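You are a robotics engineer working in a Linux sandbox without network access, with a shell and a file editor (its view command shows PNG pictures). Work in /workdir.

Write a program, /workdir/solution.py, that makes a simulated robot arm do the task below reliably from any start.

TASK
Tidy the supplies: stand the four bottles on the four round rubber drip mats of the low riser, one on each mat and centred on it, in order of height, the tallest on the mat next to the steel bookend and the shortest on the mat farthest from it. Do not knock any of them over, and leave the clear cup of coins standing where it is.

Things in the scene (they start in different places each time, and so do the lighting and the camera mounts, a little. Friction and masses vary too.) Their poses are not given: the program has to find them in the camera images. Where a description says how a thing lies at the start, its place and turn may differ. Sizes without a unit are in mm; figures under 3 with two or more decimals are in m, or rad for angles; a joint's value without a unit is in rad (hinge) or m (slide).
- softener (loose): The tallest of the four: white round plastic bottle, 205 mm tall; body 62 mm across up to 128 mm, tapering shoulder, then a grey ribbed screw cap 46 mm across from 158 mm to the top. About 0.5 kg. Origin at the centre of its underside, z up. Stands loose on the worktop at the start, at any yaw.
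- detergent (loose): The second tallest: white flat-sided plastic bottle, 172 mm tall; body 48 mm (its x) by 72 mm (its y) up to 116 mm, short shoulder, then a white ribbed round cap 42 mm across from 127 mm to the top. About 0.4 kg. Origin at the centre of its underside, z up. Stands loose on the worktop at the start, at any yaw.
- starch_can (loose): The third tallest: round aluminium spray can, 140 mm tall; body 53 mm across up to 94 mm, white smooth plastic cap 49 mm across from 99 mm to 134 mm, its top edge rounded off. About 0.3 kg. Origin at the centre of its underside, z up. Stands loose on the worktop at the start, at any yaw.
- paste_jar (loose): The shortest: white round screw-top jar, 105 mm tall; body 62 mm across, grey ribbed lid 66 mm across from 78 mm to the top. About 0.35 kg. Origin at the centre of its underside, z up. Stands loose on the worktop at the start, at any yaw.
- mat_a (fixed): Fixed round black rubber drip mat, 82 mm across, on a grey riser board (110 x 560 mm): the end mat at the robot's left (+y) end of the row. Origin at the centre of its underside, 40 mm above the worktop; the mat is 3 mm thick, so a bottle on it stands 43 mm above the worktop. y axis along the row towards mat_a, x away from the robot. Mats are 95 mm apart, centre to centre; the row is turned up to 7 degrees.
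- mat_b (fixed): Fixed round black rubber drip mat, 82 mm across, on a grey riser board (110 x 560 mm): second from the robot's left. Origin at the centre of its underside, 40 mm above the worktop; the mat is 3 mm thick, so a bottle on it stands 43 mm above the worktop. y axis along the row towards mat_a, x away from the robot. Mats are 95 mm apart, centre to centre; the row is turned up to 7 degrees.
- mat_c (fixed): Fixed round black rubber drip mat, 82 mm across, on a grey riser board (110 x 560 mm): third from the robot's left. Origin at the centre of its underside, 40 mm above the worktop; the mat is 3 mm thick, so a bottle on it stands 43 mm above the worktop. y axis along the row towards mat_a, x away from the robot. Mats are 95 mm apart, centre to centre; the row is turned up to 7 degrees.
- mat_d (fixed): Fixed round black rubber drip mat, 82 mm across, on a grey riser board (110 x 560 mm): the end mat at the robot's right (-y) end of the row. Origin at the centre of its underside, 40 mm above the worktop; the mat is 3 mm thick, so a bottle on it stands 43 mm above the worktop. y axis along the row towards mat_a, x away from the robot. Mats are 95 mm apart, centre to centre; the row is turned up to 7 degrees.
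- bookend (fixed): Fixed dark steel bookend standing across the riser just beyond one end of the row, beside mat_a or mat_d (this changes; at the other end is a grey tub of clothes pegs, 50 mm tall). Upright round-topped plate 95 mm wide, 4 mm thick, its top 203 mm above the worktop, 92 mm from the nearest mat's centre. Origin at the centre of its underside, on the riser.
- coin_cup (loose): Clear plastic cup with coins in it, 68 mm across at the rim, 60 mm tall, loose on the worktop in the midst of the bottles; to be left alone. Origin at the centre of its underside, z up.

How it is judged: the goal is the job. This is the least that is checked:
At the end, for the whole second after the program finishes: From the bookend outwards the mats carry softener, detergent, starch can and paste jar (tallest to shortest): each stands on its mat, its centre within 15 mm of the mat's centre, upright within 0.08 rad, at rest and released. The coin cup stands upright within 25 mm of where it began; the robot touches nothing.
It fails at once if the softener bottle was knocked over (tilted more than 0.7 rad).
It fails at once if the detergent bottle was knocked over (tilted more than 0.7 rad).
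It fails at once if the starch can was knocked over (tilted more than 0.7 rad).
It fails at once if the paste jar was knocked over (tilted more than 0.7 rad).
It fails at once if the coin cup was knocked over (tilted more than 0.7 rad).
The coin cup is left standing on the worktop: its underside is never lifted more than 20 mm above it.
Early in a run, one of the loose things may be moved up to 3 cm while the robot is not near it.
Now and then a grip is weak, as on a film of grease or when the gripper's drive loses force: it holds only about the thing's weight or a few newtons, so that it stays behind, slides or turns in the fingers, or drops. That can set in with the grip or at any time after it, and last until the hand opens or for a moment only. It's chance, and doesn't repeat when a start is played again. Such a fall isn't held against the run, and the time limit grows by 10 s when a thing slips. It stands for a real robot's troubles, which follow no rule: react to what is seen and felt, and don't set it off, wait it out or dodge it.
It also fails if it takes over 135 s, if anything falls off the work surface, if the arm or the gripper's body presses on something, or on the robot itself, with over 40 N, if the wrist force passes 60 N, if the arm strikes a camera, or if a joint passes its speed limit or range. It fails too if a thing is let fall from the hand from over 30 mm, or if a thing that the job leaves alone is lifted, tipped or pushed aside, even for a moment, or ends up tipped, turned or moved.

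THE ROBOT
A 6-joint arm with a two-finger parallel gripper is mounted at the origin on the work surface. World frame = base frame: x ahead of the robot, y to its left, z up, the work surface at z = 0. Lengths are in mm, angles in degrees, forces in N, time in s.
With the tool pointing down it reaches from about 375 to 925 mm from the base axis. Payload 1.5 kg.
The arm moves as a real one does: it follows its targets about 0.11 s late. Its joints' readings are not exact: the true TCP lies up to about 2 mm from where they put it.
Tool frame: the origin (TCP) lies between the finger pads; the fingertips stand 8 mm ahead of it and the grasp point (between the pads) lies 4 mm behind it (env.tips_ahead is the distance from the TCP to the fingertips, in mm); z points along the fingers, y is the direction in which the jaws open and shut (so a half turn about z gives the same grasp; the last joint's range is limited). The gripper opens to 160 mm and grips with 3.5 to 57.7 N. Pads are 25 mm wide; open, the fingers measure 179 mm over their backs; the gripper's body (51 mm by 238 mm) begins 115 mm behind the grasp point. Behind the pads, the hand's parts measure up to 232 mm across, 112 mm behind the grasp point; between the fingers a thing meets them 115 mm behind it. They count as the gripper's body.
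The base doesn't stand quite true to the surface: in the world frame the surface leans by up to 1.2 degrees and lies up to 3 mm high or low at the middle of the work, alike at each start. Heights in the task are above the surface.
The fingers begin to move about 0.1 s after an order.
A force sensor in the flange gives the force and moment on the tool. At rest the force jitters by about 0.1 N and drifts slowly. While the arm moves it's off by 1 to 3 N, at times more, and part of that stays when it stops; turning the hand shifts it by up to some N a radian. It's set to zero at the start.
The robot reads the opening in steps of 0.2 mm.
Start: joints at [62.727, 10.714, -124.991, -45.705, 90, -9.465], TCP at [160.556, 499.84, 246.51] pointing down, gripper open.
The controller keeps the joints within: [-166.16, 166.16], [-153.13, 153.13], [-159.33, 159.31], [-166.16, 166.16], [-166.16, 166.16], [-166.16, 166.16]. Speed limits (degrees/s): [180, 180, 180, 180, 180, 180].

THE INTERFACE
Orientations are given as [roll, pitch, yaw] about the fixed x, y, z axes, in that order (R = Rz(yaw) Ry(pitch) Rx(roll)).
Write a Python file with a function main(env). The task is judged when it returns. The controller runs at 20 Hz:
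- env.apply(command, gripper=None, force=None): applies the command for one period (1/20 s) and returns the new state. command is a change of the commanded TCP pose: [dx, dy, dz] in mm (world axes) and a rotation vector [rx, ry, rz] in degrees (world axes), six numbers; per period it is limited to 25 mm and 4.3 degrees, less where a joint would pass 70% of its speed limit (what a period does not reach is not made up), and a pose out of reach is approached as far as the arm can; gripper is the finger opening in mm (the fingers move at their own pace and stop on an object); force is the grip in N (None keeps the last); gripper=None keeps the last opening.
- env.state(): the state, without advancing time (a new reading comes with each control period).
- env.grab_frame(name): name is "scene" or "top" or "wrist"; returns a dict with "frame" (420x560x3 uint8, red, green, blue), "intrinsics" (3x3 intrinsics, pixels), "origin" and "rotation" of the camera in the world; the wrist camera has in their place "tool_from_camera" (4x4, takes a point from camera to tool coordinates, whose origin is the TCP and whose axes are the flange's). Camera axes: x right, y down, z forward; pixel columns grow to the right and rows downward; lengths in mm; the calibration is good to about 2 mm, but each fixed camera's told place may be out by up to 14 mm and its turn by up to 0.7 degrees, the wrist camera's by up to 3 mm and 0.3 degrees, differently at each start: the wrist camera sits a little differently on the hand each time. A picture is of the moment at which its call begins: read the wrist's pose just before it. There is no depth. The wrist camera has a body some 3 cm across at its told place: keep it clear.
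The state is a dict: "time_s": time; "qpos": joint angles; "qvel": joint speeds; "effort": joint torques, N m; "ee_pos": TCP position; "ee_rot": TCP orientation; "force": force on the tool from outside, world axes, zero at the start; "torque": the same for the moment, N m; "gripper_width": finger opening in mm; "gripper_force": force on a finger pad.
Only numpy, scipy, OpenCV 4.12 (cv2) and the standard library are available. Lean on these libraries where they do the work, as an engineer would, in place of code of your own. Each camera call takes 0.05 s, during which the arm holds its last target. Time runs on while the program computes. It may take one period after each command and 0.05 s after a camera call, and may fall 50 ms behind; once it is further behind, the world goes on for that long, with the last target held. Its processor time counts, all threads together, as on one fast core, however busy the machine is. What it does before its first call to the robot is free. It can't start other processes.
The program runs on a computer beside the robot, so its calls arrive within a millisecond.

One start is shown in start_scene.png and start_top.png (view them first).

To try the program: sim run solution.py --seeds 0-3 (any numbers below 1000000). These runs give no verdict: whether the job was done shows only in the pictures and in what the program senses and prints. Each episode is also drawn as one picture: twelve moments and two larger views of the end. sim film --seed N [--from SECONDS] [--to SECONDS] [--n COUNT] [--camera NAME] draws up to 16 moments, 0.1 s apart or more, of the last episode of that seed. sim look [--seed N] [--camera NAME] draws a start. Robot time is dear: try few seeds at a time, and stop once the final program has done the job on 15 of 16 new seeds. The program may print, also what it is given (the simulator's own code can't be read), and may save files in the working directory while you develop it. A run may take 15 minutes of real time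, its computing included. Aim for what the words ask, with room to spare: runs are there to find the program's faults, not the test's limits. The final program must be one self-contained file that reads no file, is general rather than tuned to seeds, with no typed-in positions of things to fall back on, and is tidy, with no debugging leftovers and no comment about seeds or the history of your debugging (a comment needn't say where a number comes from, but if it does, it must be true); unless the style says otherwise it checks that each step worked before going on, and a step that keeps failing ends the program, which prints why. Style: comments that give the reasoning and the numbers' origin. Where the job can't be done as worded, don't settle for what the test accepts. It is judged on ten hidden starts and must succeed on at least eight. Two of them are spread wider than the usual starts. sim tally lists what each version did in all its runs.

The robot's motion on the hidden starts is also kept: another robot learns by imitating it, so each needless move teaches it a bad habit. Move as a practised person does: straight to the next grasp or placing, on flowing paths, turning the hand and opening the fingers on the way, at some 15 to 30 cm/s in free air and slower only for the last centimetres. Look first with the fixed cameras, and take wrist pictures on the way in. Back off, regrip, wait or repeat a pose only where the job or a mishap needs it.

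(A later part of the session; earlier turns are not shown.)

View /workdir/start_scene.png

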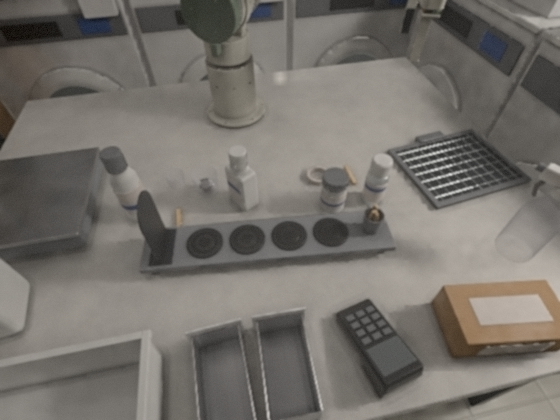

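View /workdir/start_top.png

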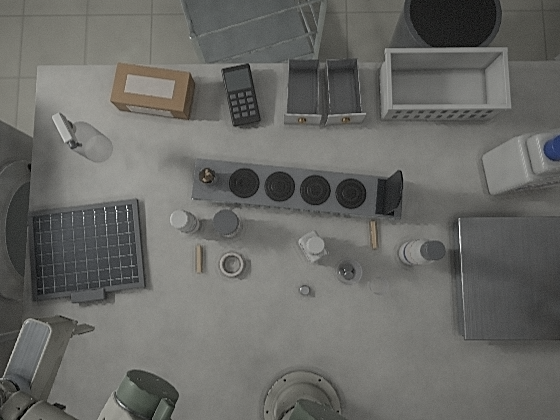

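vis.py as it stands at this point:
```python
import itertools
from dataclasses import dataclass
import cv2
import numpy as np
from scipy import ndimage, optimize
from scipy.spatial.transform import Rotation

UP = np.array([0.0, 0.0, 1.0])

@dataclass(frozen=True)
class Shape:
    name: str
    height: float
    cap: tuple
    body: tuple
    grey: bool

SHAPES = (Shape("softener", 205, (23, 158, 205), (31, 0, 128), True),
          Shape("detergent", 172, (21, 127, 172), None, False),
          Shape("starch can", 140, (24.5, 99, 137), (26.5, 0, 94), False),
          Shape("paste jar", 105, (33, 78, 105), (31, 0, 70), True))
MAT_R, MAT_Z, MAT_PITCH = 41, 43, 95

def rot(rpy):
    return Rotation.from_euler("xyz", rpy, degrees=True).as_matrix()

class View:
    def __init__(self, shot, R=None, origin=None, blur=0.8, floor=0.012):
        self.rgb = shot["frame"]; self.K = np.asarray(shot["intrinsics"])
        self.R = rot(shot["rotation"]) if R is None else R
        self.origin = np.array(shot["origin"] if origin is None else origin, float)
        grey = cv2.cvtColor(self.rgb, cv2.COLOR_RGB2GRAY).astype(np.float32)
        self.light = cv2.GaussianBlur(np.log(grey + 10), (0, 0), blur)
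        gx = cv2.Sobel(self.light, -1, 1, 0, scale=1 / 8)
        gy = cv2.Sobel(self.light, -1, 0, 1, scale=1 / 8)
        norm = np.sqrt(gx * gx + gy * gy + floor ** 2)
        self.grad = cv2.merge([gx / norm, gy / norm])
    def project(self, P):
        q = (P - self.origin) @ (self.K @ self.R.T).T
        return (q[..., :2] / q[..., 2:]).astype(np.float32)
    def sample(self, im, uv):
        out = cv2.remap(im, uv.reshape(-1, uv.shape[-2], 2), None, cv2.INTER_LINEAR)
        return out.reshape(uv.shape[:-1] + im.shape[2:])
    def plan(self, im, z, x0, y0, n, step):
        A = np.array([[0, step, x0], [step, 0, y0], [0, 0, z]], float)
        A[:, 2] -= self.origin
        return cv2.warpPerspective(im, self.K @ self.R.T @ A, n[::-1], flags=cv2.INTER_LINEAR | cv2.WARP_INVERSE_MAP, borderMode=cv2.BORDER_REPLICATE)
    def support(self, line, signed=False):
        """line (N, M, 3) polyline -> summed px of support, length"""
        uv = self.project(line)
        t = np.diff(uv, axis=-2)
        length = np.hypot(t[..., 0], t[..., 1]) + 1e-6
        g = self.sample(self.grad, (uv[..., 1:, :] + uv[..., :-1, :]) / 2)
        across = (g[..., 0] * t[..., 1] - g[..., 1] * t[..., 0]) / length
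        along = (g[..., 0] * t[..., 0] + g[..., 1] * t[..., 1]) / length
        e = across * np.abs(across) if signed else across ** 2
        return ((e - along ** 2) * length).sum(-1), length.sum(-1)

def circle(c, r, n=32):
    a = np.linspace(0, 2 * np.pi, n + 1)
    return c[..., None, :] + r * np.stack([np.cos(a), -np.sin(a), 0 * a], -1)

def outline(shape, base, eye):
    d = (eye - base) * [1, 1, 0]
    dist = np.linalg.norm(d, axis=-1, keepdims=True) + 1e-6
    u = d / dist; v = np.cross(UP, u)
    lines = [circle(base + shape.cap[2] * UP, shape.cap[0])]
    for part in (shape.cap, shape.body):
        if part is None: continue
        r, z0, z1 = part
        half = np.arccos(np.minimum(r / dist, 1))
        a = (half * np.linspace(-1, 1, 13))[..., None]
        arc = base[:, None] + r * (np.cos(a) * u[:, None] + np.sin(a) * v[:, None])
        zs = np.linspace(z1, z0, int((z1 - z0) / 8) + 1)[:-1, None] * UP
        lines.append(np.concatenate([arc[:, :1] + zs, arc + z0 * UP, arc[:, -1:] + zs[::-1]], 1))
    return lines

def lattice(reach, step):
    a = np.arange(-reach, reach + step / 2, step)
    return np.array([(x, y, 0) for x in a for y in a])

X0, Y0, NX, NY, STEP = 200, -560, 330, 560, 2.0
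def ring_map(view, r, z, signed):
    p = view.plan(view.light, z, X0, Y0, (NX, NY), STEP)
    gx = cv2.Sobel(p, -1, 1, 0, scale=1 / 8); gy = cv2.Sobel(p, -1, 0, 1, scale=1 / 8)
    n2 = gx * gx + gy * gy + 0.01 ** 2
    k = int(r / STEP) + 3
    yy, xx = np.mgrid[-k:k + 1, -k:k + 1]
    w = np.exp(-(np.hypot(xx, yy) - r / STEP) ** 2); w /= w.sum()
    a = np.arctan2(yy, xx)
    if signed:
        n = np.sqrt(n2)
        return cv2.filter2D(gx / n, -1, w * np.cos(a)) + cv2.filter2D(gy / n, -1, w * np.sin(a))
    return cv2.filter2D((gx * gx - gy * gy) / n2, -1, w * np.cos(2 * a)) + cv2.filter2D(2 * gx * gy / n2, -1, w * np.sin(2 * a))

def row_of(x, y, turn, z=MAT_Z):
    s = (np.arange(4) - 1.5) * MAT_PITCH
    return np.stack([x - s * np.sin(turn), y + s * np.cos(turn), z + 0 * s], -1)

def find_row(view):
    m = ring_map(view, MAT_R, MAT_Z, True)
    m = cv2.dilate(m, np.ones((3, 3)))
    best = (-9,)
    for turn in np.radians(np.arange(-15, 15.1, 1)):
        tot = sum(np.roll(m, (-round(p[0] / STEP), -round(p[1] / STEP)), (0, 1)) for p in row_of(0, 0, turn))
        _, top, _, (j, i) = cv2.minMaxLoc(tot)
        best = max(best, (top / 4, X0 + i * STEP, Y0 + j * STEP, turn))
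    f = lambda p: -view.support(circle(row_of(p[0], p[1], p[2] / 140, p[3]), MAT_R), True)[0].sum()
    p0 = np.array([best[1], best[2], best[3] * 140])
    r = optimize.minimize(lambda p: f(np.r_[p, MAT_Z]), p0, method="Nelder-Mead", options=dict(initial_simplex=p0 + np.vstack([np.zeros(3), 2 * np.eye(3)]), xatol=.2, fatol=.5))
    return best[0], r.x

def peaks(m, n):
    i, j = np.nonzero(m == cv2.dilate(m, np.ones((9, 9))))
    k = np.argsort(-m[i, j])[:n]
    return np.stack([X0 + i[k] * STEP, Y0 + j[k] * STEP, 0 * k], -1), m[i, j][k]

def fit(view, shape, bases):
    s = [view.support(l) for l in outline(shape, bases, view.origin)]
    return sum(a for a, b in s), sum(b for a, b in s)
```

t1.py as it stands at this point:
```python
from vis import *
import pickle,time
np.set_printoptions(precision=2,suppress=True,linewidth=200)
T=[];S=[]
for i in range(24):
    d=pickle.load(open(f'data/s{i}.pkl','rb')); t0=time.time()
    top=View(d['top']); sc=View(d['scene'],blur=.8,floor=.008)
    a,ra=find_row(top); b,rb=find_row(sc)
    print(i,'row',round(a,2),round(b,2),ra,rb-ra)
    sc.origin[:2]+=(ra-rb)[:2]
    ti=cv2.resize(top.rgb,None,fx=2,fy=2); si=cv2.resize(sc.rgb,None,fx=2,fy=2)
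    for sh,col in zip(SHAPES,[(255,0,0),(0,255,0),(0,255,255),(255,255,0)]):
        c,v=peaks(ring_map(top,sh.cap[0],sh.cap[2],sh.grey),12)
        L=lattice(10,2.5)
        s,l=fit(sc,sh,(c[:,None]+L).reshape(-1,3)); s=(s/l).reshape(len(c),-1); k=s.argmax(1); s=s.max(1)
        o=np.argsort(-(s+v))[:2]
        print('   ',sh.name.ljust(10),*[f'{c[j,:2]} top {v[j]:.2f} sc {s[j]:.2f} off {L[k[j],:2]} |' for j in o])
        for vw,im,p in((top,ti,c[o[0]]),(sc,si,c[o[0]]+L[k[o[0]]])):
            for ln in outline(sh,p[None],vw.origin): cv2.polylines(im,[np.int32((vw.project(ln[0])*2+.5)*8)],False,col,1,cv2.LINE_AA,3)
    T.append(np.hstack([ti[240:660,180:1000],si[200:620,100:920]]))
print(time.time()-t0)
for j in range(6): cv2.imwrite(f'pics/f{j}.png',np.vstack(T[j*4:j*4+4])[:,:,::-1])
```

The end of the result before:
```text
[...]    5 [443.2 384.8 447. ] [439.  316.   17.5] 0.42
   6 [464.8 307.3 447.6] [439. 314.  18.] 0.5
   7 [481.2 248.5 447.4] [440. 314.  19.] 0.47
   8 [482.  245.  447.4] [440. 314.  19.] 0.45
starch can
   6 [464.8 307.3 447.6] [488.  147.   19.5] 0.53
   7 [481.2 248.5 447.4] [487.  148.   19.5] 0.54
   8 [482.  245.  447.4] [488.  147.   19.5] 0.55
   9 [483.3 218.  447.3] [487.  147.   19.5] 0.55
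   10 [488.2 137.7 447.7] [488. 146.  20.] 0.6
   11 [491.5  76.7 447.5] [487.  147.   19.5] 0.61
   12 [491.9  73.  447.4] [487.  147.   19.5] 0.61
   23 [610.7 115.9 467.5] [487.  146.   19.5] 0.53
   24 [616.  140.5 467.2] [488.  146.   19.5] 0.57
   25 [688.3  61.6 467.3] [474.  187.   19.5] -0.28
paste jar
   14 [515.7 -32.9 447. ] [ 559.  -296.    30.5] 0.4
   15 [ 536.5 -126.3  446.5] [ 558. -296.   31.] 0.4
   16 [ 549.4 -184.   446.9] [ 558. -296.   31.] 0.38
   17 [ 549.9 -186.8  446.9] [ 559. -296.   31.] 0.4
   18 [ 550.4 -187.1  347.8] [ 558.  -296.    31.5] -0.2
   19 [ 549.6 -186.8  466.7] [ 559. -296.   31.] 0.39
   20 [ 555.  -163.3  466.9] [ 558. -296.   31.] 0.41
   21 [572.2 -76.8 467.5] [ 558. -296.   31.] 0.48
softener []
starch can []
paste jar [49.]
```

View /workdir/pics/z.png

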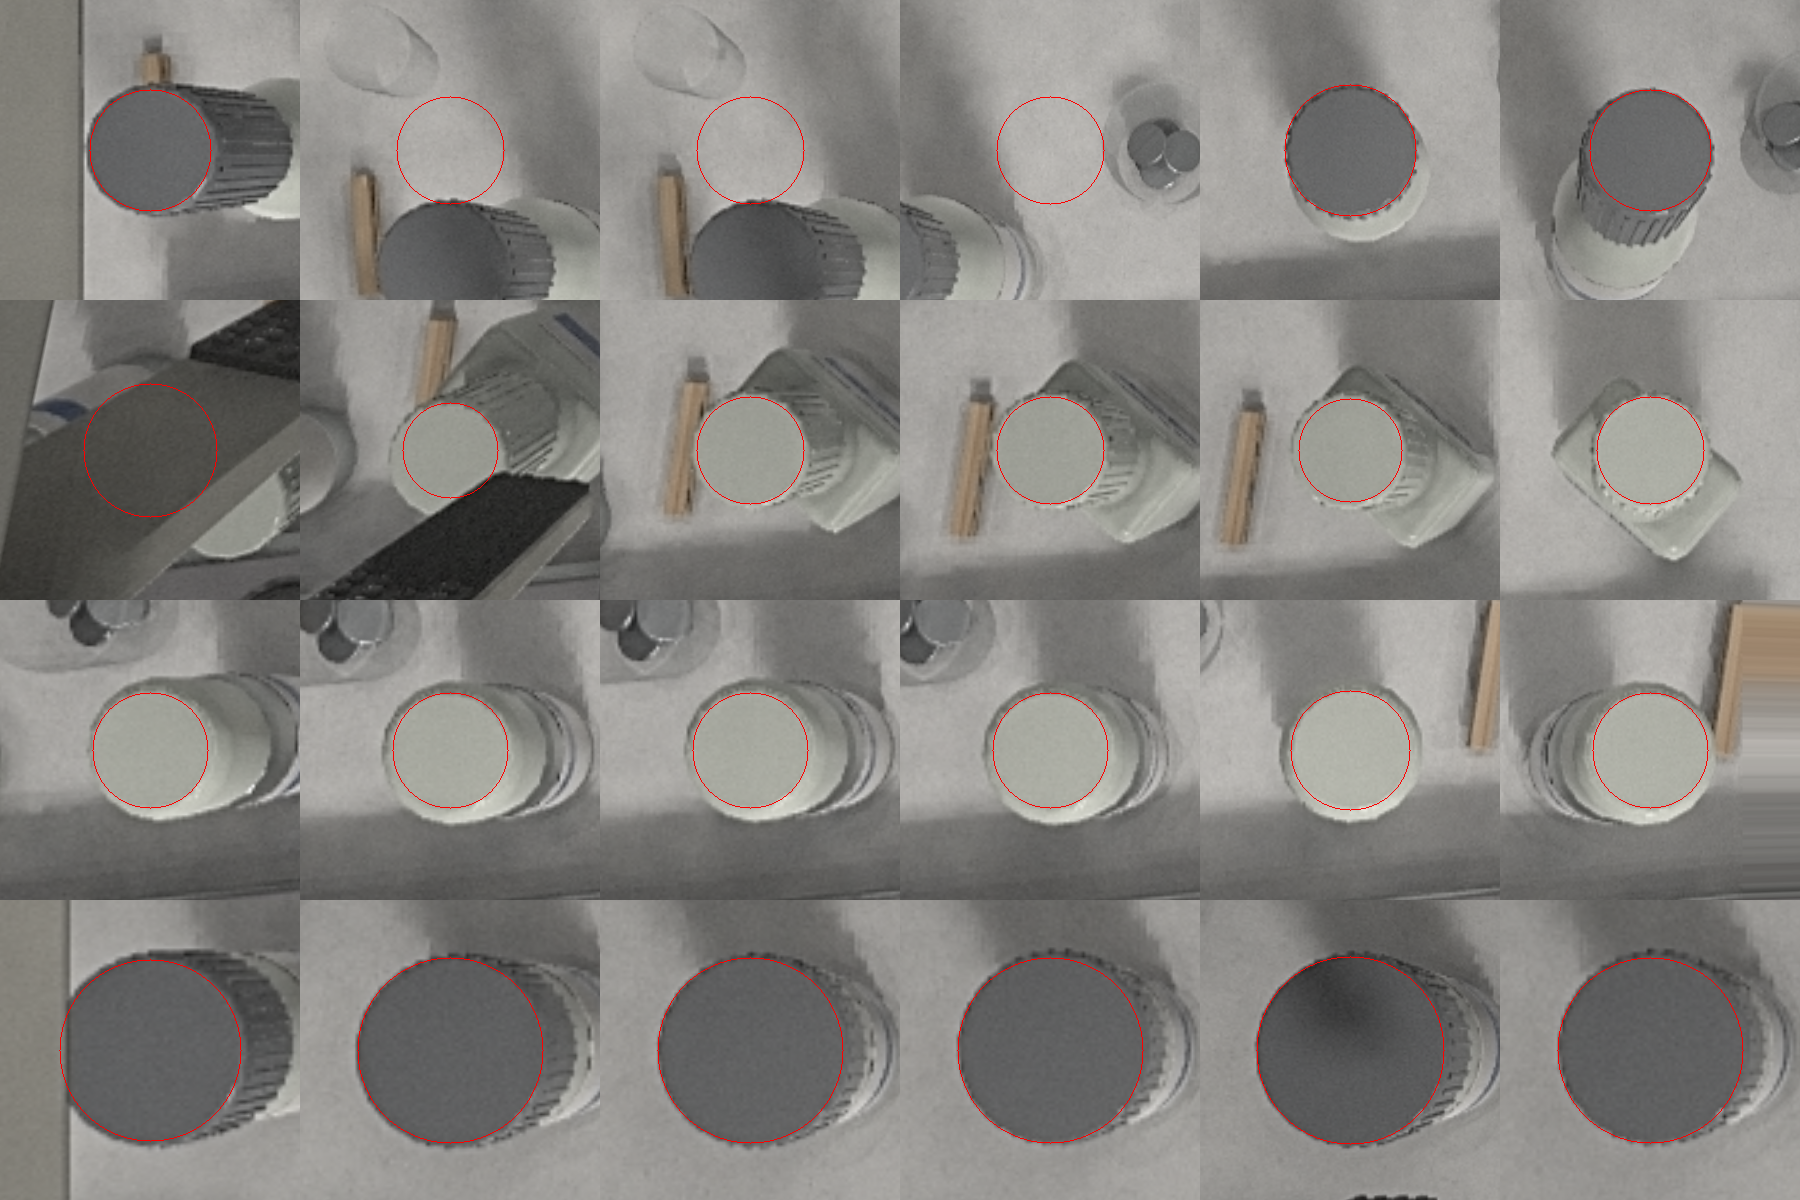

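```bash
cd /workdir; cat > vis.py <<'E'
import itertools
from dataclasses import dataclass

import cv2
import numpy as np
from scipy import ndimage, optimize
from scipy.spatial.transform import Rotation

cv2.setNumThreads(1)
UP = np.array([0.0, 0.0, 1.0])


@dataclass(eq=False)
class Bottle:
    """One bottle: its sizes (mm) and, once seen, where its underside's centre is."""
    name: str
    height: float
    cap: tuple          # radius, lower and upper height of the cap's side
    body: tuple         # the same for the round body; None for the flat-sided one
    girth: float        # radius of the circle round its footprint
    top_radius: float   # the cap's flat top, measured in wrist pictures
    grey_cap: bool
    base: np.ndarray = None


def make_bottles():
    return [Bottle("softener", 205, (23, 158, 203), (31, 0, 128), 31, 20.7, True),
            Bottle("detergent", 172, (21, 127, 170), None, 43, 18.5, False),
            Bottle("starch can", 140, (24.5, 99, 135), (26.5, 0, 94), 27, 19.5, False),
            Bottle("paste jar", 105, (33, 78, 103), (31, 0, 70), 33, 31, True)]


MAT_RADIUS, MAT_HEIGHT, MAT_PITCH = 41, 43, 95
END_GAP = 92


def rotation(rpy):
    return Rotation.from_euler("xyz", rpy, degrees=True)


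class View:
    def __init__(self, shot, state=None):
        self.rgb, self.K = shot["frame"], np.asarray(shot["intrinsics"])
        if "tool_from_camera" in shot:
            mount, hand = np.asarray(shot["tool_from_camera"]), rotation(state["ee_rot"])
            self.R = hand.as_matrix() @ mount[:3, :3]
            self.origin = state["ee_pos"] + hand.apply(mount[:3, 3].copy())
        else:
            self.R = rotation(shot["rotation"]).as_matrix()
            self.origin = np.array(shot["origin"], float)
        grey = cv2.cvtColor(self.rgb, cv2.COLOR_RGB2GRAY).astype(np.float32)
        self.light = cv2.GaussianBlur(cv2.log(grey + 10), (0, 0), 0.8)
        self._edges=None

    def project(self, points):
        q = (points - self.origin) @ (self.K @ self.R.T).T
        return (q[..., :2] / q[..., 2:]).astype(np.float32)

    def sample(self, image, uv):
        out = cv2.remap(image, uv.reshape(-1, uv.shape[-2], 2), None, cv2.INTER_LINEAR,borderMode=cv2.BORDER_REPLICATE)
        return out.reshape(uv.shape[:-1] + image.shape[2:])

    def plan(self, image, grid, z):
        A = np.array([[0, grid.step, grid.x0], [grid.step, 0, grid.y0], [0, 0, z]], float)
        A[:, 2] -= self.origin
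        return cv2.warpPerspective(image, self.K @ self.R.T @ A, grid.shape[::-1],
                                   flags=cv2.INTER_LINEAR | cv2.WARP_INVERSE_MAP,
                                   borderMode=cv2.BORDER_REPLICATE)

    def support(self, line, signed=False):
        if self._edges is None: self._edges = cv2.merge(edges(self.light, 0.008))
        uv = self.project(line)
        t = np.diff(uv, axis=-2)
        length = np.hypot(t[..., 0], t[..., 1]) + 1e-6
        g = self.sample(self._edges, (uv[..., 1:, :] + uv[..., :-1, :]) / 2)
        across = (g[..., 0] * t[..., 1] - g[..., 1] * t[..., 0]) / length
        along = (g[..., 0] * t[..., 0] + g[..., 1] * t[..., 1]) / length
        e = across * np.abs(across) if signed else across ** 2
        return ((e - along ** 2) * length).sum(-1), length.sum(-1)

@dataclass
class Grid:
    x0: float
    y0: float
    shape: tuple
    step: float
    def point(self,i,j,z=0.):
        return np.stack(np.broadcast_arrays(self.x0+i*self.step,self.y0+j*self.step,z),-1)
WORKTOP=Grid(220,-540,(300,540),2.)

def edges(light,floor):
    gx = cv2.Sobel(light, -1, 1, 0, scale=1 / 8); gy = cv2.Sobel(light, -1, 0, 1, scale=1 / 8)
    norm=np.sqrt(gx*gx+gy*gy+floor**2)
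    return gx/norm,gy/norm

def circle(c, r, n=32):
    a = np.linspace(0, 2 * np.pi, n + 1)
    return c[..., None, :] + r * np.stack([np.cos(a), -np.sin(a), 0 * a], -1)

def outline(shape, base, eye):
    d = (eye - base) * [1, 1, 0]
    dist = np.linalg.norm(d, axis=-1, keepdims=True) + 1e-6
    u = d / dist; v = np.cross(UP, u)
    lines = [circle(base + shape.cap[2] * UP, shape.cap[0]-1,24)]
    for part in (shape.cap, shape.body):
        if part is None: continue
        r, z0, z1 = part
        half = np.arccos(np.minimum(r / dist, 1))
        a = (half * np.linspace(-1, 1, 11))[..., None]
        arc = base[:, None] + r * (np.cos(a) * u[:, None] + np.sin(a) * v[:, None])
        zs = np.linspace(z1, z0, int((z1 - z0) / 10) + 1)[:-1, None] * UP
        lines.append(np.concatenate([arc[:, :1] + zs, arc + z0 * UP, arc[:, -1:] + zs[::-1]], 1))
    return lines

def lattice(reach, step):
    a = np.arange(-reach, reach + step / 2, step)
    return np.array([(x, y, 0) for x in a for y in a])

def ring_kernel(r):
    k = int(r) + 3
    rows, cols = np.mgrid[-k:k + 1, -k:k + 1]
    d=np.hypot(rows, cols)
    w = np.exp(-(d - r) ** 2/1.2)
    return w/w.sum(),np.arctan2(rows,cols),d

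def dark_ring_map(view,grid,r,z):
    gx,gy=edges(view.plan(view.light,grid,z),.01)
    w,a,_=ring_kernel(r/grid.step)
    return cv2.filter2D(gx, -1, w * np.cos(a)) + cv2.filter2D(gy, -1, w * np.sin(a))

def disc_map(view,grid,r,z):
    p=view.plan(view.light,grid,z)
    gx,gy=edges(p,.01)
    w,a,d=ring_kernel(r/grid.step)
    rim=cv2.filter2D(gx*gx-gy*gy,-1,w*np.cos(2*a))+cv2.filter2D(2*gx*gy,-1,w*np.sin(2*a))
    fx,fy=edges(p-cv2.GaussianBlur(p,(0,0),2.5),.015)
    inner=(d<r/grid.step-3)*1.
    return rim-cv2.filter2D(fx*fx+fy*fy,-1,inner/inner.sum())

def row_of(x, y, turn, z=MAT_HEIGHT):
    s = (np.arange(4) - 1.5) * MAT_PITCH
    return np.stack([x - s * np.sin(turn), y + s * np.cos(turn), z + 0 * s], -1)

def find_row(view):
    g=WORKTOP
    m = cv2.dilate(dark_ring_map(view, g, MAT_RADIUS, MAT_HEIGHT), np.ones((3, 3)))
    best = (-9,)
    for turn in np.radians(np.arange(-15, 15.1, 1)):
        tot = sum(np.roll(m, (-round(p[0] / g.step), -round(p[1] / g.step)), (0, 1)) for p in row_of(0, 0, turn))
        _, top, _, (j, i) = cv2.minMaxLoc(tot)
        best = max(best, (top / 4, *g.point(i,j)[:2], turn))
    f = lambda p: -view.support(circle(row_of(p[0], p[1], p[2] / 140), MAT_RADIUS), True)[0].sum()
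    p0 = np.array([best[1], best[2], best[3] * 140])
    r = optimize.minimize(f, p0, method="Nelder-Mead", options=dict(initial_simplex=p0 + np.vstack([np.zeros(3), 2 * np.eye(3)]), xatol=.2, fatol=.5))
    return best[0], r.x

def fit(view, shape, bases):
    s = [view.support(l) for l in outline(shape, bases, view.origin)]
    return sum(a for a, b in s)/ sum(b for a, b in s)

def tone(view,b,bases):
    small=cv2.resize(cv2.cvtColor(view.rgb,cv2.COLOR_RGB2GRAY),None,fx=.25,fy=.25,interpolation=cv2.INTER_AREA)
    bg=np.log(cv2.resize(ndimage.percentile_filter(small[::2,::2],70,size=13),view.light.shape[::-1]).astype(np.float32)+10)
    return view.sample(view.light-bg,view.project(circle(bases+b.height*UP,b.top_radius*.55,8))).mean(-1)
E
cat > t1.py <<'E'
from vis import *
import pickle,time,sys
np.set_printoptions(precision=2,suppress=True,linewidth=200)
T=[];S=[]
for i in range(24):
    d=pickle.load(open(f'data/s{i}.pkl','rb')); t0=time.time()
    top=View(d['top']); sc=View(d['scene'])
    a,ra=find_row(top); b,rb=find_row(sc)
    sc.origin[:2]+=(ra-rb)[:2]
    ti=cv2.resize(top.rgb,None,fx=2,fy=2); si=cv2.resize(sc.rgb,None,fx=2,fy=2)
    C=[];B=make_bottles()
    for sh in B:
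        m=disc_map(top,WORKTOP,sh.top_radius+1,sh.height)
        ii,jj=np.nonzero((m==cv2.dilate(m,np.ones((5,5))))&(m>.1)); c=WORKTOP.point(ii,jj); v=m[ii,jj]
        t=ra[2]/140; rel=c[:,:2]-ra[:2]; ok=~((abs(rel@[np.cos(t),np.sin(t)])<65)&(abs(rel@[-np.sin(t),np.cos(t)])<290))&(np.hypot(c[:,0],c[:,1])>300)
        c,v=c[ok],v[ok]; o=np.argsort(-v)[:30]; c,v=c[o],v[o]
        L=lattice(10,2.5)
        s=fit(sc,sh,(c[:,None]+L).reshape(-1,3)).reshape(len(c),-1)-.1*(L**2).sum(1)/150; k=s.argmax(1); s=s.max(1)
        t1=tone(top,sh,c); t2=tone(sc,sh,c+L[k]); ft=fit(top,sh,c)
        tn=(t1+t2)/2
        col=-2*np.maximum(0,tn+.25) if sh.grey_cap else -2*np.maximum(0,-.1-tn)
        tot=v+2*s+np.maximum(col,-.6)
        o=np.argsort(-tot)[:6]
        C.append([(tot[j],c[j],c[j]+L[k[j]],np.array([v[j],s[j],t1[j],t2[j],ft[j]]),j) for j in o])
    A=sorted((x for x in itertools.product(*C) if all(np.linalg.norm(p[1]-q[1])>55 for p,q in itertools.combinations(x,2))),key=lambda x:-sum(p[0] for p in x))
    best=A[0]; sb=sum(p[0] for p in best)
    print(i,round(time.time()-t0,2))
    for n,(sh,col,x) in enumerate(zip(B,[(255,0,0),(0,255,0),(0,255,255),(255,255,0)],best)):
        alt=next((y for y in A if np.linalg.norm(y[n][1]-x[1])>20),None)
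        print('   ',sh.name.ljust(10),x[1][:2],x[4],'%.2f'%x[0],x[3],*(['margin %.2f'%(sb-sum(p[0] for p in alt)),alt[n][1][:2],alt[n][3]] if alt else []))
        for vw,im,p in((top,ti,x[1]),(sc,si,x[2])):
            for ln in outline(sh,p[None],vw.origin): cv2.polylines(im,[np.int32((vw.project(ln[0])*2+.5)*8)],False,col,1,cv2.LINE_AA,3)
    T.append(si[160:560,60:920])
for j in range(2): cv2.imwrite(f'pics/f{j}.png',cv2.resize(np.vstack([np.hstack(T[j*12+k*3:j*12+k*3+3]) for k in range(4)])[:,:,::-1],None,fx=.75,fy=.75,interpolation=cv2.INTER_AREA))
E
python3 t1.py
```

View /workdir/pics/f0.png

View /workdir/pics/f1.png

```text
0 0.81
    softener   [ 324. -320.] 15 0.65 [ 0.2   0.23 -0.27 -0.2   0.44] margin 0.35 [ 382. -298.] [ 0.3   0.08  0.02 -0.38  0.24]
    detergent  [ 420. -114.] 1 1.70 [0.49 0.61 0.11 0.21 0.57] margin 0.78 [536. 154.] [ 0.25  0.34  0.   -0.    0.34]
    starch can [500. 212.] 0 1.62 [0.57 0.52 0.04 0.03 0.46] margin 0.84 [ 804. -492.] [ 0.3   0.24  0.09 -0.17  0.21]
    paste jar  [530.  94.] 0 1.85 [ 0.47  0.69 -0.38 -0.37  0.49] margin 0.77 [552. 174.] [ 0.24  0.3  -0.   -0.36  0.34]
1 0.79
    softener   [492.  -8.] 2 1.53 [ 0.35  0.59 -0.33 -0.36  0.48] margin 0.82 [ 778. -218.] [ 0.28  0.22 -0.22 -0.32  0.23]
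    detergent  [430. 332.] 1 1.16 [0.4  0.38 0.03 0.07 0.54] margin 0.39 [ 676. -160.] [0.26 0.26 0.2  0.03 0.21]
    starch can [480. 164.] 0 1.26 [0.59 0.33 0.13 0.06 0.7 ] margin 0.54 [ 686. -168.] [0.26 0.21 0.2  0.04 0.19]
    paste jar  [ 544. -268.] 0 1.91 [ 0.56  0.68 -0.45 -0.43  0.41] margin 1.36 [350. 298.] [ 0.25  0.23 -0.32 -0.02  0.21]
2 0.83
    softener   [500. 292.] 1 1.61 [ 0.44  0.59 -0.51 -0.51  0.68] margin 1.08 [646. 480.] [ 0.26  0.14 -0.11 -0.68  0.14]
    detergent  [ 484. -130.] 3 1.08 [0.37 0.35 0.1  0.05 0.55] margin 0.20 [676. 490.] [ 0.2   0.34 -0.11 -0.03  0.21]
    starch can [506.  44.] 0 1.55 [0.56 0.5  0.08 0.03 0.6 ] margin 0.46 [666. 500.] [ 0.25  0.32 -0.11  0.03  0.1 ]
    paste jar  [ 396. -240.] 0 2.01 [ 0.65  0.68 -0.48 -0.45  0.69] margin 1.20 [ 816. -108.] [ 0.24  0.28 -0.31 -0.67  0.3 ]
3 0.79
    softener   [386. 316.] 2 1.33 [ 0.36  0.49 -0.33 -0.25  0.66] margin 0.81 [ 756. -100.] [ 0.31  0.1  -0.23 -0.83  0.18]
    detergent  [ 496. -278.] 2 1.28 [0.45 0.41 0.12 0.09 0.43] margin 0.70 [ 782. -378.] [ 0.21  0.18  0.09 -0.04  0.09]
    starch can [536. -72.] 0 1.56 [0.58 0.49 0.15 0.09 0.55] margin 0.67 [656. 484.] [ 0.25  0.32 -0.07  0.03  0.01]
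    paste jar  [474.  20.] 0 1.65 [ 0.64  0.5  -0.37 -0.36  0.74] margin 1.10 [802. -20.] [ 0.19  0.18 -0.3  -0.49  0.28]
4 0.77
    softener   [ 394. -290.] 1 1.57 [ 0.42  0.58 -0.43 -0.4   0.61] margin 0.89 [ 534. -438.] [ 0.38  0.18 -0.33 -0.12  0.26]
    detergent  [ 336. -304.] 8 1.08 [ 0.28  0.5   0.01 -0.4   0.27] margin 0.10 [ 456. -320.] [ 0.28  0.35  0.15 -0.05  0.4 ]
    starch can [462.  86.] 1 1.31 [0.44 0.43 0.03 0.04 0.38] margin 0.45 [ 458. -332.] [0.25 0.3  0.15 0.09 0.26]
    paste jar  [466. 304.] 0 1.85 [ 0.59  0.63 -0.51 -0.48  0.65] margin 1.31 [776. 236.] [ 0.31  0.27 -0.22  0.02  0.3 ]
5 0.79
    softener   [ 328. -332.] 10 1.08 [ 0.25  0.41 -0.4  -0.45  0.51] margin 0.50 [652. 484.] [ 0.26  0.16 -0.05 -0.64  0.31]
    detergent  [ 458. -192.] 4 0.85 [0.31 0.27 0.02 0.04 0.35] margin 0.13 [666. 494.] [ 0.23  0.25 -0.05  0.04  0.37]
    starch can [500. 286.] 0 1.55 [0.56 0.49 0.03 0.08 0.47] margin 0.52 [ 460. -202.] [ 0.27  0.33  0.02 -0.03  0.16]
    paste jar  [508.  90.] 0 1.74 [ 0.43  0.65 -0.44 -0.47  0.66] margin 1.13 [496.  -6.] [ 0.16  0.22  0.   -0.51  0.18]
6 0.84
    softener   [478.  60.] 0 2.04 [ 0.55  0.74 -0.44 -0.6   0.69] margin 0.85 [524.  54.] [ 0.22  0.48 -0.03 -0.84  0.14]
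    detergent  [526. 312.] 2 1.38 [ 0.37  0.51 -0.    0.07  0.39] margin 0.51 [818.  56.] [0.17 0.35 0.28 0.21 0.39]
    starch can [ 564. -334.] 1 1.33 [0.5  0.41 0.04 0.05 0.4 ] margin 0.62 [536.  48.] [ 0.21  0.4  -0.04 -0.46  0.21]
    paste jar  [ 384. -218.] 0 2.07 [ 0.69  0.69 -0.48 -0.56  0.72] margin 1.41 [ 540. -434.] [ 0.19  0.26  0.03 -0.48  0.24]
7 0.84
    softener   [512. 292.] 4 1.44 [ 0.28  0.58 -0.53 -0.42  0.61] margin 0.95 [672. 510.] [ 0.37  0.06 -0.1  -0.41  0.18]
    detergent  [ 422. -140.] 2 1.58 [0.45 0.56 0.06 0.12 0.47] margin 0.63 [464. 138.] [ 0.59  0.18  0.01 -0.04  0.73]
    starch can [468. 140.] 0 1.17 [ 0.59  0.29  0.01 -0.02  0.5 ] margin 0.51 [ 342. -162.] [ 0.24  0.21 -0.01 -0.11  0.33]
    paste jar  [ 354. -342.] 0 1.75 [ 0.55  0.6  -0.46 -0.35  0.62] margin 1.21 [ 818. -270.] [ 0.24  0.15 -0.2  -0.41  0.28]
8 0.74
    softener   [498.  82.] 0 1.81 [ 0.53  0.64 -0.36 -0.34  0.63] margin 1.35 [404.  92.] [ 0.26  0.23 -0.19 -0.05  0.49]
    detergent  [ 506. -192.] 1 1.54 [0.38 0.58 0.05 0.11 0.39] margin 0.78 [ 798. -482.] [ 0.25  0.25  0.11 -0.12  0.18]
    starch can [376. 260.] 2 1.23 [ 0.36  0.44 -0.02 -0.02  0.4 ] margin 0.41 [ 566. -234.] [0.35 0.23 0.05 0.06 0.33]
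    paste jar  [ 380. -250.] 0 1.56 [ 0.61  0.48 -0.34 -0.26  0.73] margin 0.98 [ 800. -114.] [ 0.22  0.18 -0.21 -0.5   0.29]
9 0.76
    softener   [762.   6.] 14 0.70 [ 0.22  0.24 -0.28 -0.96 -0.01] margin 0.11 [662. 496.] [ 0.32  0.14 -0.08 -0.55  0.3 ]
    detergent  [374. 264.] 2 1.38 [ 0.32  0.53 -0.01  0.04  0.42] margin 0.68 [ 576. -452.] [ 0.21  0.25  0.06 -0.21  0.27]
    starch can [ 568. -170.] 0 1.53 [0.51 0.51 0.06 0.05 0.56] margin 0.82 [ 564. -228.] [0.2  0.26 0.01 0.   0.13]
    paste jar  [536. 230.] 0 1.68 [ 0.52  0.58 -0.34 -0.34  0.56] margin 0.84 [812.   6.] [ 0.22  0.36 -0.29 -0.63  0.26]
10 0.99
    softener   [ 466. -308.] 28 1.44 [ 0.19  0.62 -0.36 -0.23  0.45] margin 0.93 [652. 490.] [ 0.2   0.15 -0.07 -0.43  0.21]
    detergent  [474. 262.] 2 1.10 [ 0.37  0.36  0.03 -0.12  0.49] margin 0.26 [ 782. -470.] [ 0.25  0.3   0.11 -0.08  0.18]
    starch can [480.  64.] 0 1.52 [0.61 0.46 0.07 0.07 0.59] margin 0.71 [650. 504.] [ 0.25  0.28 -0.12  0.03  0.11]
    paste jar  [ 462. -156.] 0 2.05 [ 0.66  0.69 -0.37 -0.3   0.66] margin 1.39 [ 812. -268.] [ 0.22  0.22 -0.14 -0.37  0.21]
11 0.79
    softener   [486. 258.] 0 1.75 [ 0.41  0.67 -0.54 -0.5   0.67] margin 0.96 [714. 230.] [ 0.26  0.26 -0.3  -0.92  0.13]
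    detergent  [494. -46.] 2 0.95 [0.37 0.29 0.15 0.02 0.52] margin 0.37 [ 768. -420.] [ 0.23  0.18  0.12 -0.1   0.29]
    starch can [466.  52.] 1 1.39 [0.51 0.44 0.02 0.01 0.42] margin 0.54 [498. -50.] [ 0.33  0.28  0.15 -0.38  0.23]
    paste jar  [ 524. -268.] 0 1.78 [ 0.49  0.64 -0.56 -0.49  0.65] margin 0.95 [ 588. -238.] [ 0.18  0.32 -0.28 -0.27  0.33]
12 0.78
    softener   [364. 326.] 4 1.58 [ 0.28  0.65 -0.45 -0.33  0.47] margin 1.05 [650. 498.] [ 0.25  0.14 -0.07 -0.54  0.25]
    detergent  [514.  30.] 2 1.22 [0.3  0.46 0.24 0.13 0.54] margin 0.42 [ 818. -516.] [ 0.18  0.31  0.11 -0.01 -0.01]
    starch can [ 374. -308.] 1 1.62 [0.45 0.58 0.13 0.14 0.66] margin 0.76 [518.  28.] [ 0.3   0.33  0.24 -0.09  0.33]
    paste jar  [ 442. -174.] 0 1.71 [ 0.59  0.56 -0.43 -0.3   0.61] margin 1.25 [ 694. -454.] [ 0.17  0.18 -0.33 -0.11  0.2 ]
13 0.78
    softener   [ 396. -200.] 0 1.79 [ 0.45  0.67 -0.43 -0.36  0.68] margin 1.14 [740. 254.] [ 0.23  0.2  -0.42 -0.8   0.14]
    detergent  [462. 328.] 3 1.18 [0.31 0.44 0.03 0.06 0.32] margin 0.60 [304. -94.] [ 0.25  0.17 -0.01 -0.    0.52]
    starch can [436.  14.] 0 1.54 [0.62 0.46 0.02 0.05 0.56] margin 0.70 [462. 336.] [ 0.28  0.33  0.03 -0.33  0.15]
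    paste jar  [434. 228.] 0 1.70 [ 0.39  0.66 -0.45 -0.48  0.5 ] margin 1.15 [584. 466.] [ 0.27  0.14  0.01 -0.64  0.31]
14 0.87
    softener   [ 544. -218.] 4 1.42 [ 0.28  0.57 -0.4  -0.4   0.37] margin 0.88 [630. 486.] [ 0.24  0.15 -0.12 -0.77  0.14]
    detergent  [464. 100.] 4 1.23 [0.31 0.46 0.06 0.04 0.5 ] margin 0.49 [ 792. -462.] [ 0.19  0.28  0.18 -0.14  0.28]
    starch can [426. 342.] 0 1.38 [0.48 0.45 0.04 0.04 0.41] margin 0.79 [662. 504.] [ 0.18  0.21 -0.13  0.04  0.1 ]
    paste jar  [436. -74.] 0 1.93 [ 0.58  0.67 -0.45 -0.35  0.66] margin 1.21 [590. 428.] [ 0.16  0.27 -0.15 -0.59  0.18]
15 0.87
    softener   [ 398. -214.] 0 1.81 [ 0.45  0.68 -0.41 -0.44  0.62] margin 1.30 [634. 478.] [ 0.25  0.13 -0.12 -0.91  0.12]
    detergent  [ 510. -264.] 0 1.56 [0.51 0.53 0.04 0.13 0.4 ] margin 0.72 [ 380. -266.] [0.2  0.32 0.02 0.01 0.23]
    starch can [486. 208.] 2 1.44 [0.42 0.51 0.03 0.06 0.29] margin 0.85 [654. 498.] [ 0.23  0.18 -0.12  0.05  0.06]
    paste jar  [424. 308.] 0 1.94 [ 0.59  0.67 -0.42 -0.44  0.64] margin 1.05 [ 586. -236.] [ 0.15  0.38 -0.03 -0.44  0.26]
16 0.82
    softener   [446. 134.] 0 1.67 [ 0.43  0.62 -0.35 -0.32  0.56] margin 1.04 [644. 474.] [ 0.25  0.19 -0.07 -0.53  0.26]
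    detergent  [ 380. -272.] 2 1.34 [0.44 0.45 0.1  0.09 0.47] margin 0.57 [ 772. -486.] [ 0.22  0.27  0.2  -0.06  0.25]
    starch can [536. 306.] 0 1.75 [0.62 0.56 0.12 0.13 0.61] margin 1.01 [650. 478.] [ 0.21  0.26 -0.1   0.04  0.11]
    paste jar  [484. -96.] 0 1.75 [ 0.52  0.62 -0.33 -0.33  0.58] margin 1.22 [ 398. -342.] [ 0.19  0.23  0.02 -0.38  0.18]
17 0.75
    softener   [444.  70.] 0 1.88 [ 0.56  0.66 -0.38 -0.38  0.79] margin 0.81 [490.  62.] [ 0.23  0.42  0.05 -0.84  0.16]
    detergent  [436. -64.] 2 1.48 [0.38 0.55 0.08 0.11 0.54] margin 0.46 [500.  42.] [ 0.23  0.46  0.07 -0.4   0.33]
    starch can [ 490. -178.] 1 1.40 [0.55 0.43 0.07 0.09 0.65] margin 0.72 [648. 500.] [ 0.2   0.24 -0.12  0.07  0.05]
    paste jar  [434. 216.] 0 2.13 [ 0.58  0.78 -0.44 -0.5   0.72] margin 1.28 [510.  52.] [ 0.24  0.37  0.04 -0.43  0.33]
18 0.81
    softener   [656. 486.] 6 0.59 [ 0.3   0.14 -0.08 -0.52  0.27] margin 0.08 [486. 346.] [ 0.21  0.15  0.02 -0.54  0.27]
    detergent  [ 354. -262.] 5 1.01 [0.3  0.35 0.07 0.08 0.49] margin 0.10 [ 374. -304.] [ 0.27  0.32  0.11 -0.04  0.27]
    starch can [ 388. -180.] 1 1.45 [0.4  0.53 0.07 0.05 0.66] margin 0.85 [658. 492.] [ 0.2   0.24 -0.11  0.04  0.06]
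    paste jar  [410. 144.] 0 1.65 [ 0.49  0.58 -0.2  -0.33  0.65] margin 0.95 [ 798. -102.] [ 0.17  0.26 -0.4  -0.68  0.22]
19 0.79
    softener   [ 554. -206.] 3 1.59 [ 0.34  0.63 -0.45 -0.44  0.62] margin 1.05 [646. 478.] [ 0.25  0.14 -0.1  -0.51  0.14]
    detergent  [536. 154.] 1 1.61 [0.42 0.6  0.06 0.05 0.52] margin 0.95 [450. 248.] [ 0.26  0.2  -0.    0.    0.43]
    starch can [494. -52.] 0 1.59 [0.55 0.52 0.1  0.09 0.61] margin 0.85 [ 802. -468.] [ 0.24  0.25  0.08 -0.23  0.14]
    paste jar  [406. 322.] 0 2.15 [ 0.67  0.74 -0.38 -0.48  0.67] margin 1.55 [806.  18.] [ 0.18  0.21 -0.46 -0.94  0.24]
20 0.87
    softener   [ 436. -104.] 0 1.95 [ 0.57  0.69 -0.45 -0.45  0.69] margin 1.38 [632. 474.] [ 0.31  0.13 -0.14 -0.53  0.15]
    detergent  [ 542. -270.] 2 1.01 [0.49 0.26 0.13 0.05 0.48] margin 0.07 [482. 236.] [0.5  0.26 0.02 0.03 0.63]
    starch can [484. 240.] 1 1.25 [0.48 0.38 0.02 0.01 0.5 ] margin 0.07 [ 546. -282.] [ 0.47  0.36  0.13 -0.34  0.25]
    paste jar  [404. 338.] 0 1.67 [ 0.59  0.54 -0.48 -0.49  0.6 ] margin 0.86 [ 802. -118.] [ 0.25  0.28 -0.28 -0.54  0.39]
21 0.87
    softener   [ 540. -234.] 1 1.81 [ 0.36  0.72 -0.5  -0.47  0.48] margin 1.28 [662. 436.] [ 0.17  0.17 -0.05 -0.64  0.18]
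    detergent  [440. 240.] 2 1.36 [ 0.29  0.54 -0.05 -0.07  0.59] margin 0.63 [680. 500.] [ 0.2   0.27 -0.13  0.06  0.22]
    starch can [ 410. -128.] 0 1.29 [ 0.48  0.41 -0.04 -0.02  0.57] margin 0.65 [672. 508.] [ 0.23  0.2  -0.11  0.04  0.07]
    paste jar  [340. 278.] 0 1.65 [ 0.57  0.54 -0.41 -0.33  0.51] margin 0.65 [434. 156.] [ 0.22  0.39 -0.33 -0.41  0.43]
22 0.75
    softener   [500. -72.] 0 2.04 [ 0.51  0.77 -0.49 -0.58  0.7 ] margin 1.51 [744.  -2.] [ 0.29  0.12 -0.14 -0.73  0.02]
    detergent  [502. 332.] 2 1.74 [0.37 0.69 0.02 0.23 0.44] margin 0.90 [526.  10.] [ 0.17  0.35  0.   -0.23  0.18]
    starch can [396. 180.] 1 1.51 [ 0.44  0.56 -0.07 -0.17  0.52] margin 0.71 [ 644. -524.] [0.18 0.31 0.07 0.09 0.31]
    paste jar  [ 452. -332.] 0 1.92 [ 0.5   0.71 -0.56 -0.46  0.6 ] margin 1.57 [798. -10.] [ 0.2   0.1  -0.12 -0.33  0.4 ]
23 0.87
    softener   [544. 212.] 1 1.61 [ 0.41  0.6  -0.32 -0.3   0.57] margin 1.12 [532. 126.] [ 0.21  0.14 -0.36 -0.2   0.16]
    detergent  [486. 356.] 22 1.16 [0.2  0.48 0.11 0.08 0.44] margin 0.48 [696. 516.] [ 0.34  0.17 -0.12 -0.    0.25]
    starch can [486. -16.] 1 1.68 [0.58 0.55 0.11 0.13 0.47] margin 0.82 [ 794. -448.] [ 0.28  0.22  0.11 -0.23  0.12]
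    paste jar  [ 522. -304.] 0 1.85 [ 0.54  0.65 -0.37 -0.31  0.53] margin 1.16 [ 534. -390.] [ 0.31  0.19 -0.23 -0.41  0.31]
```

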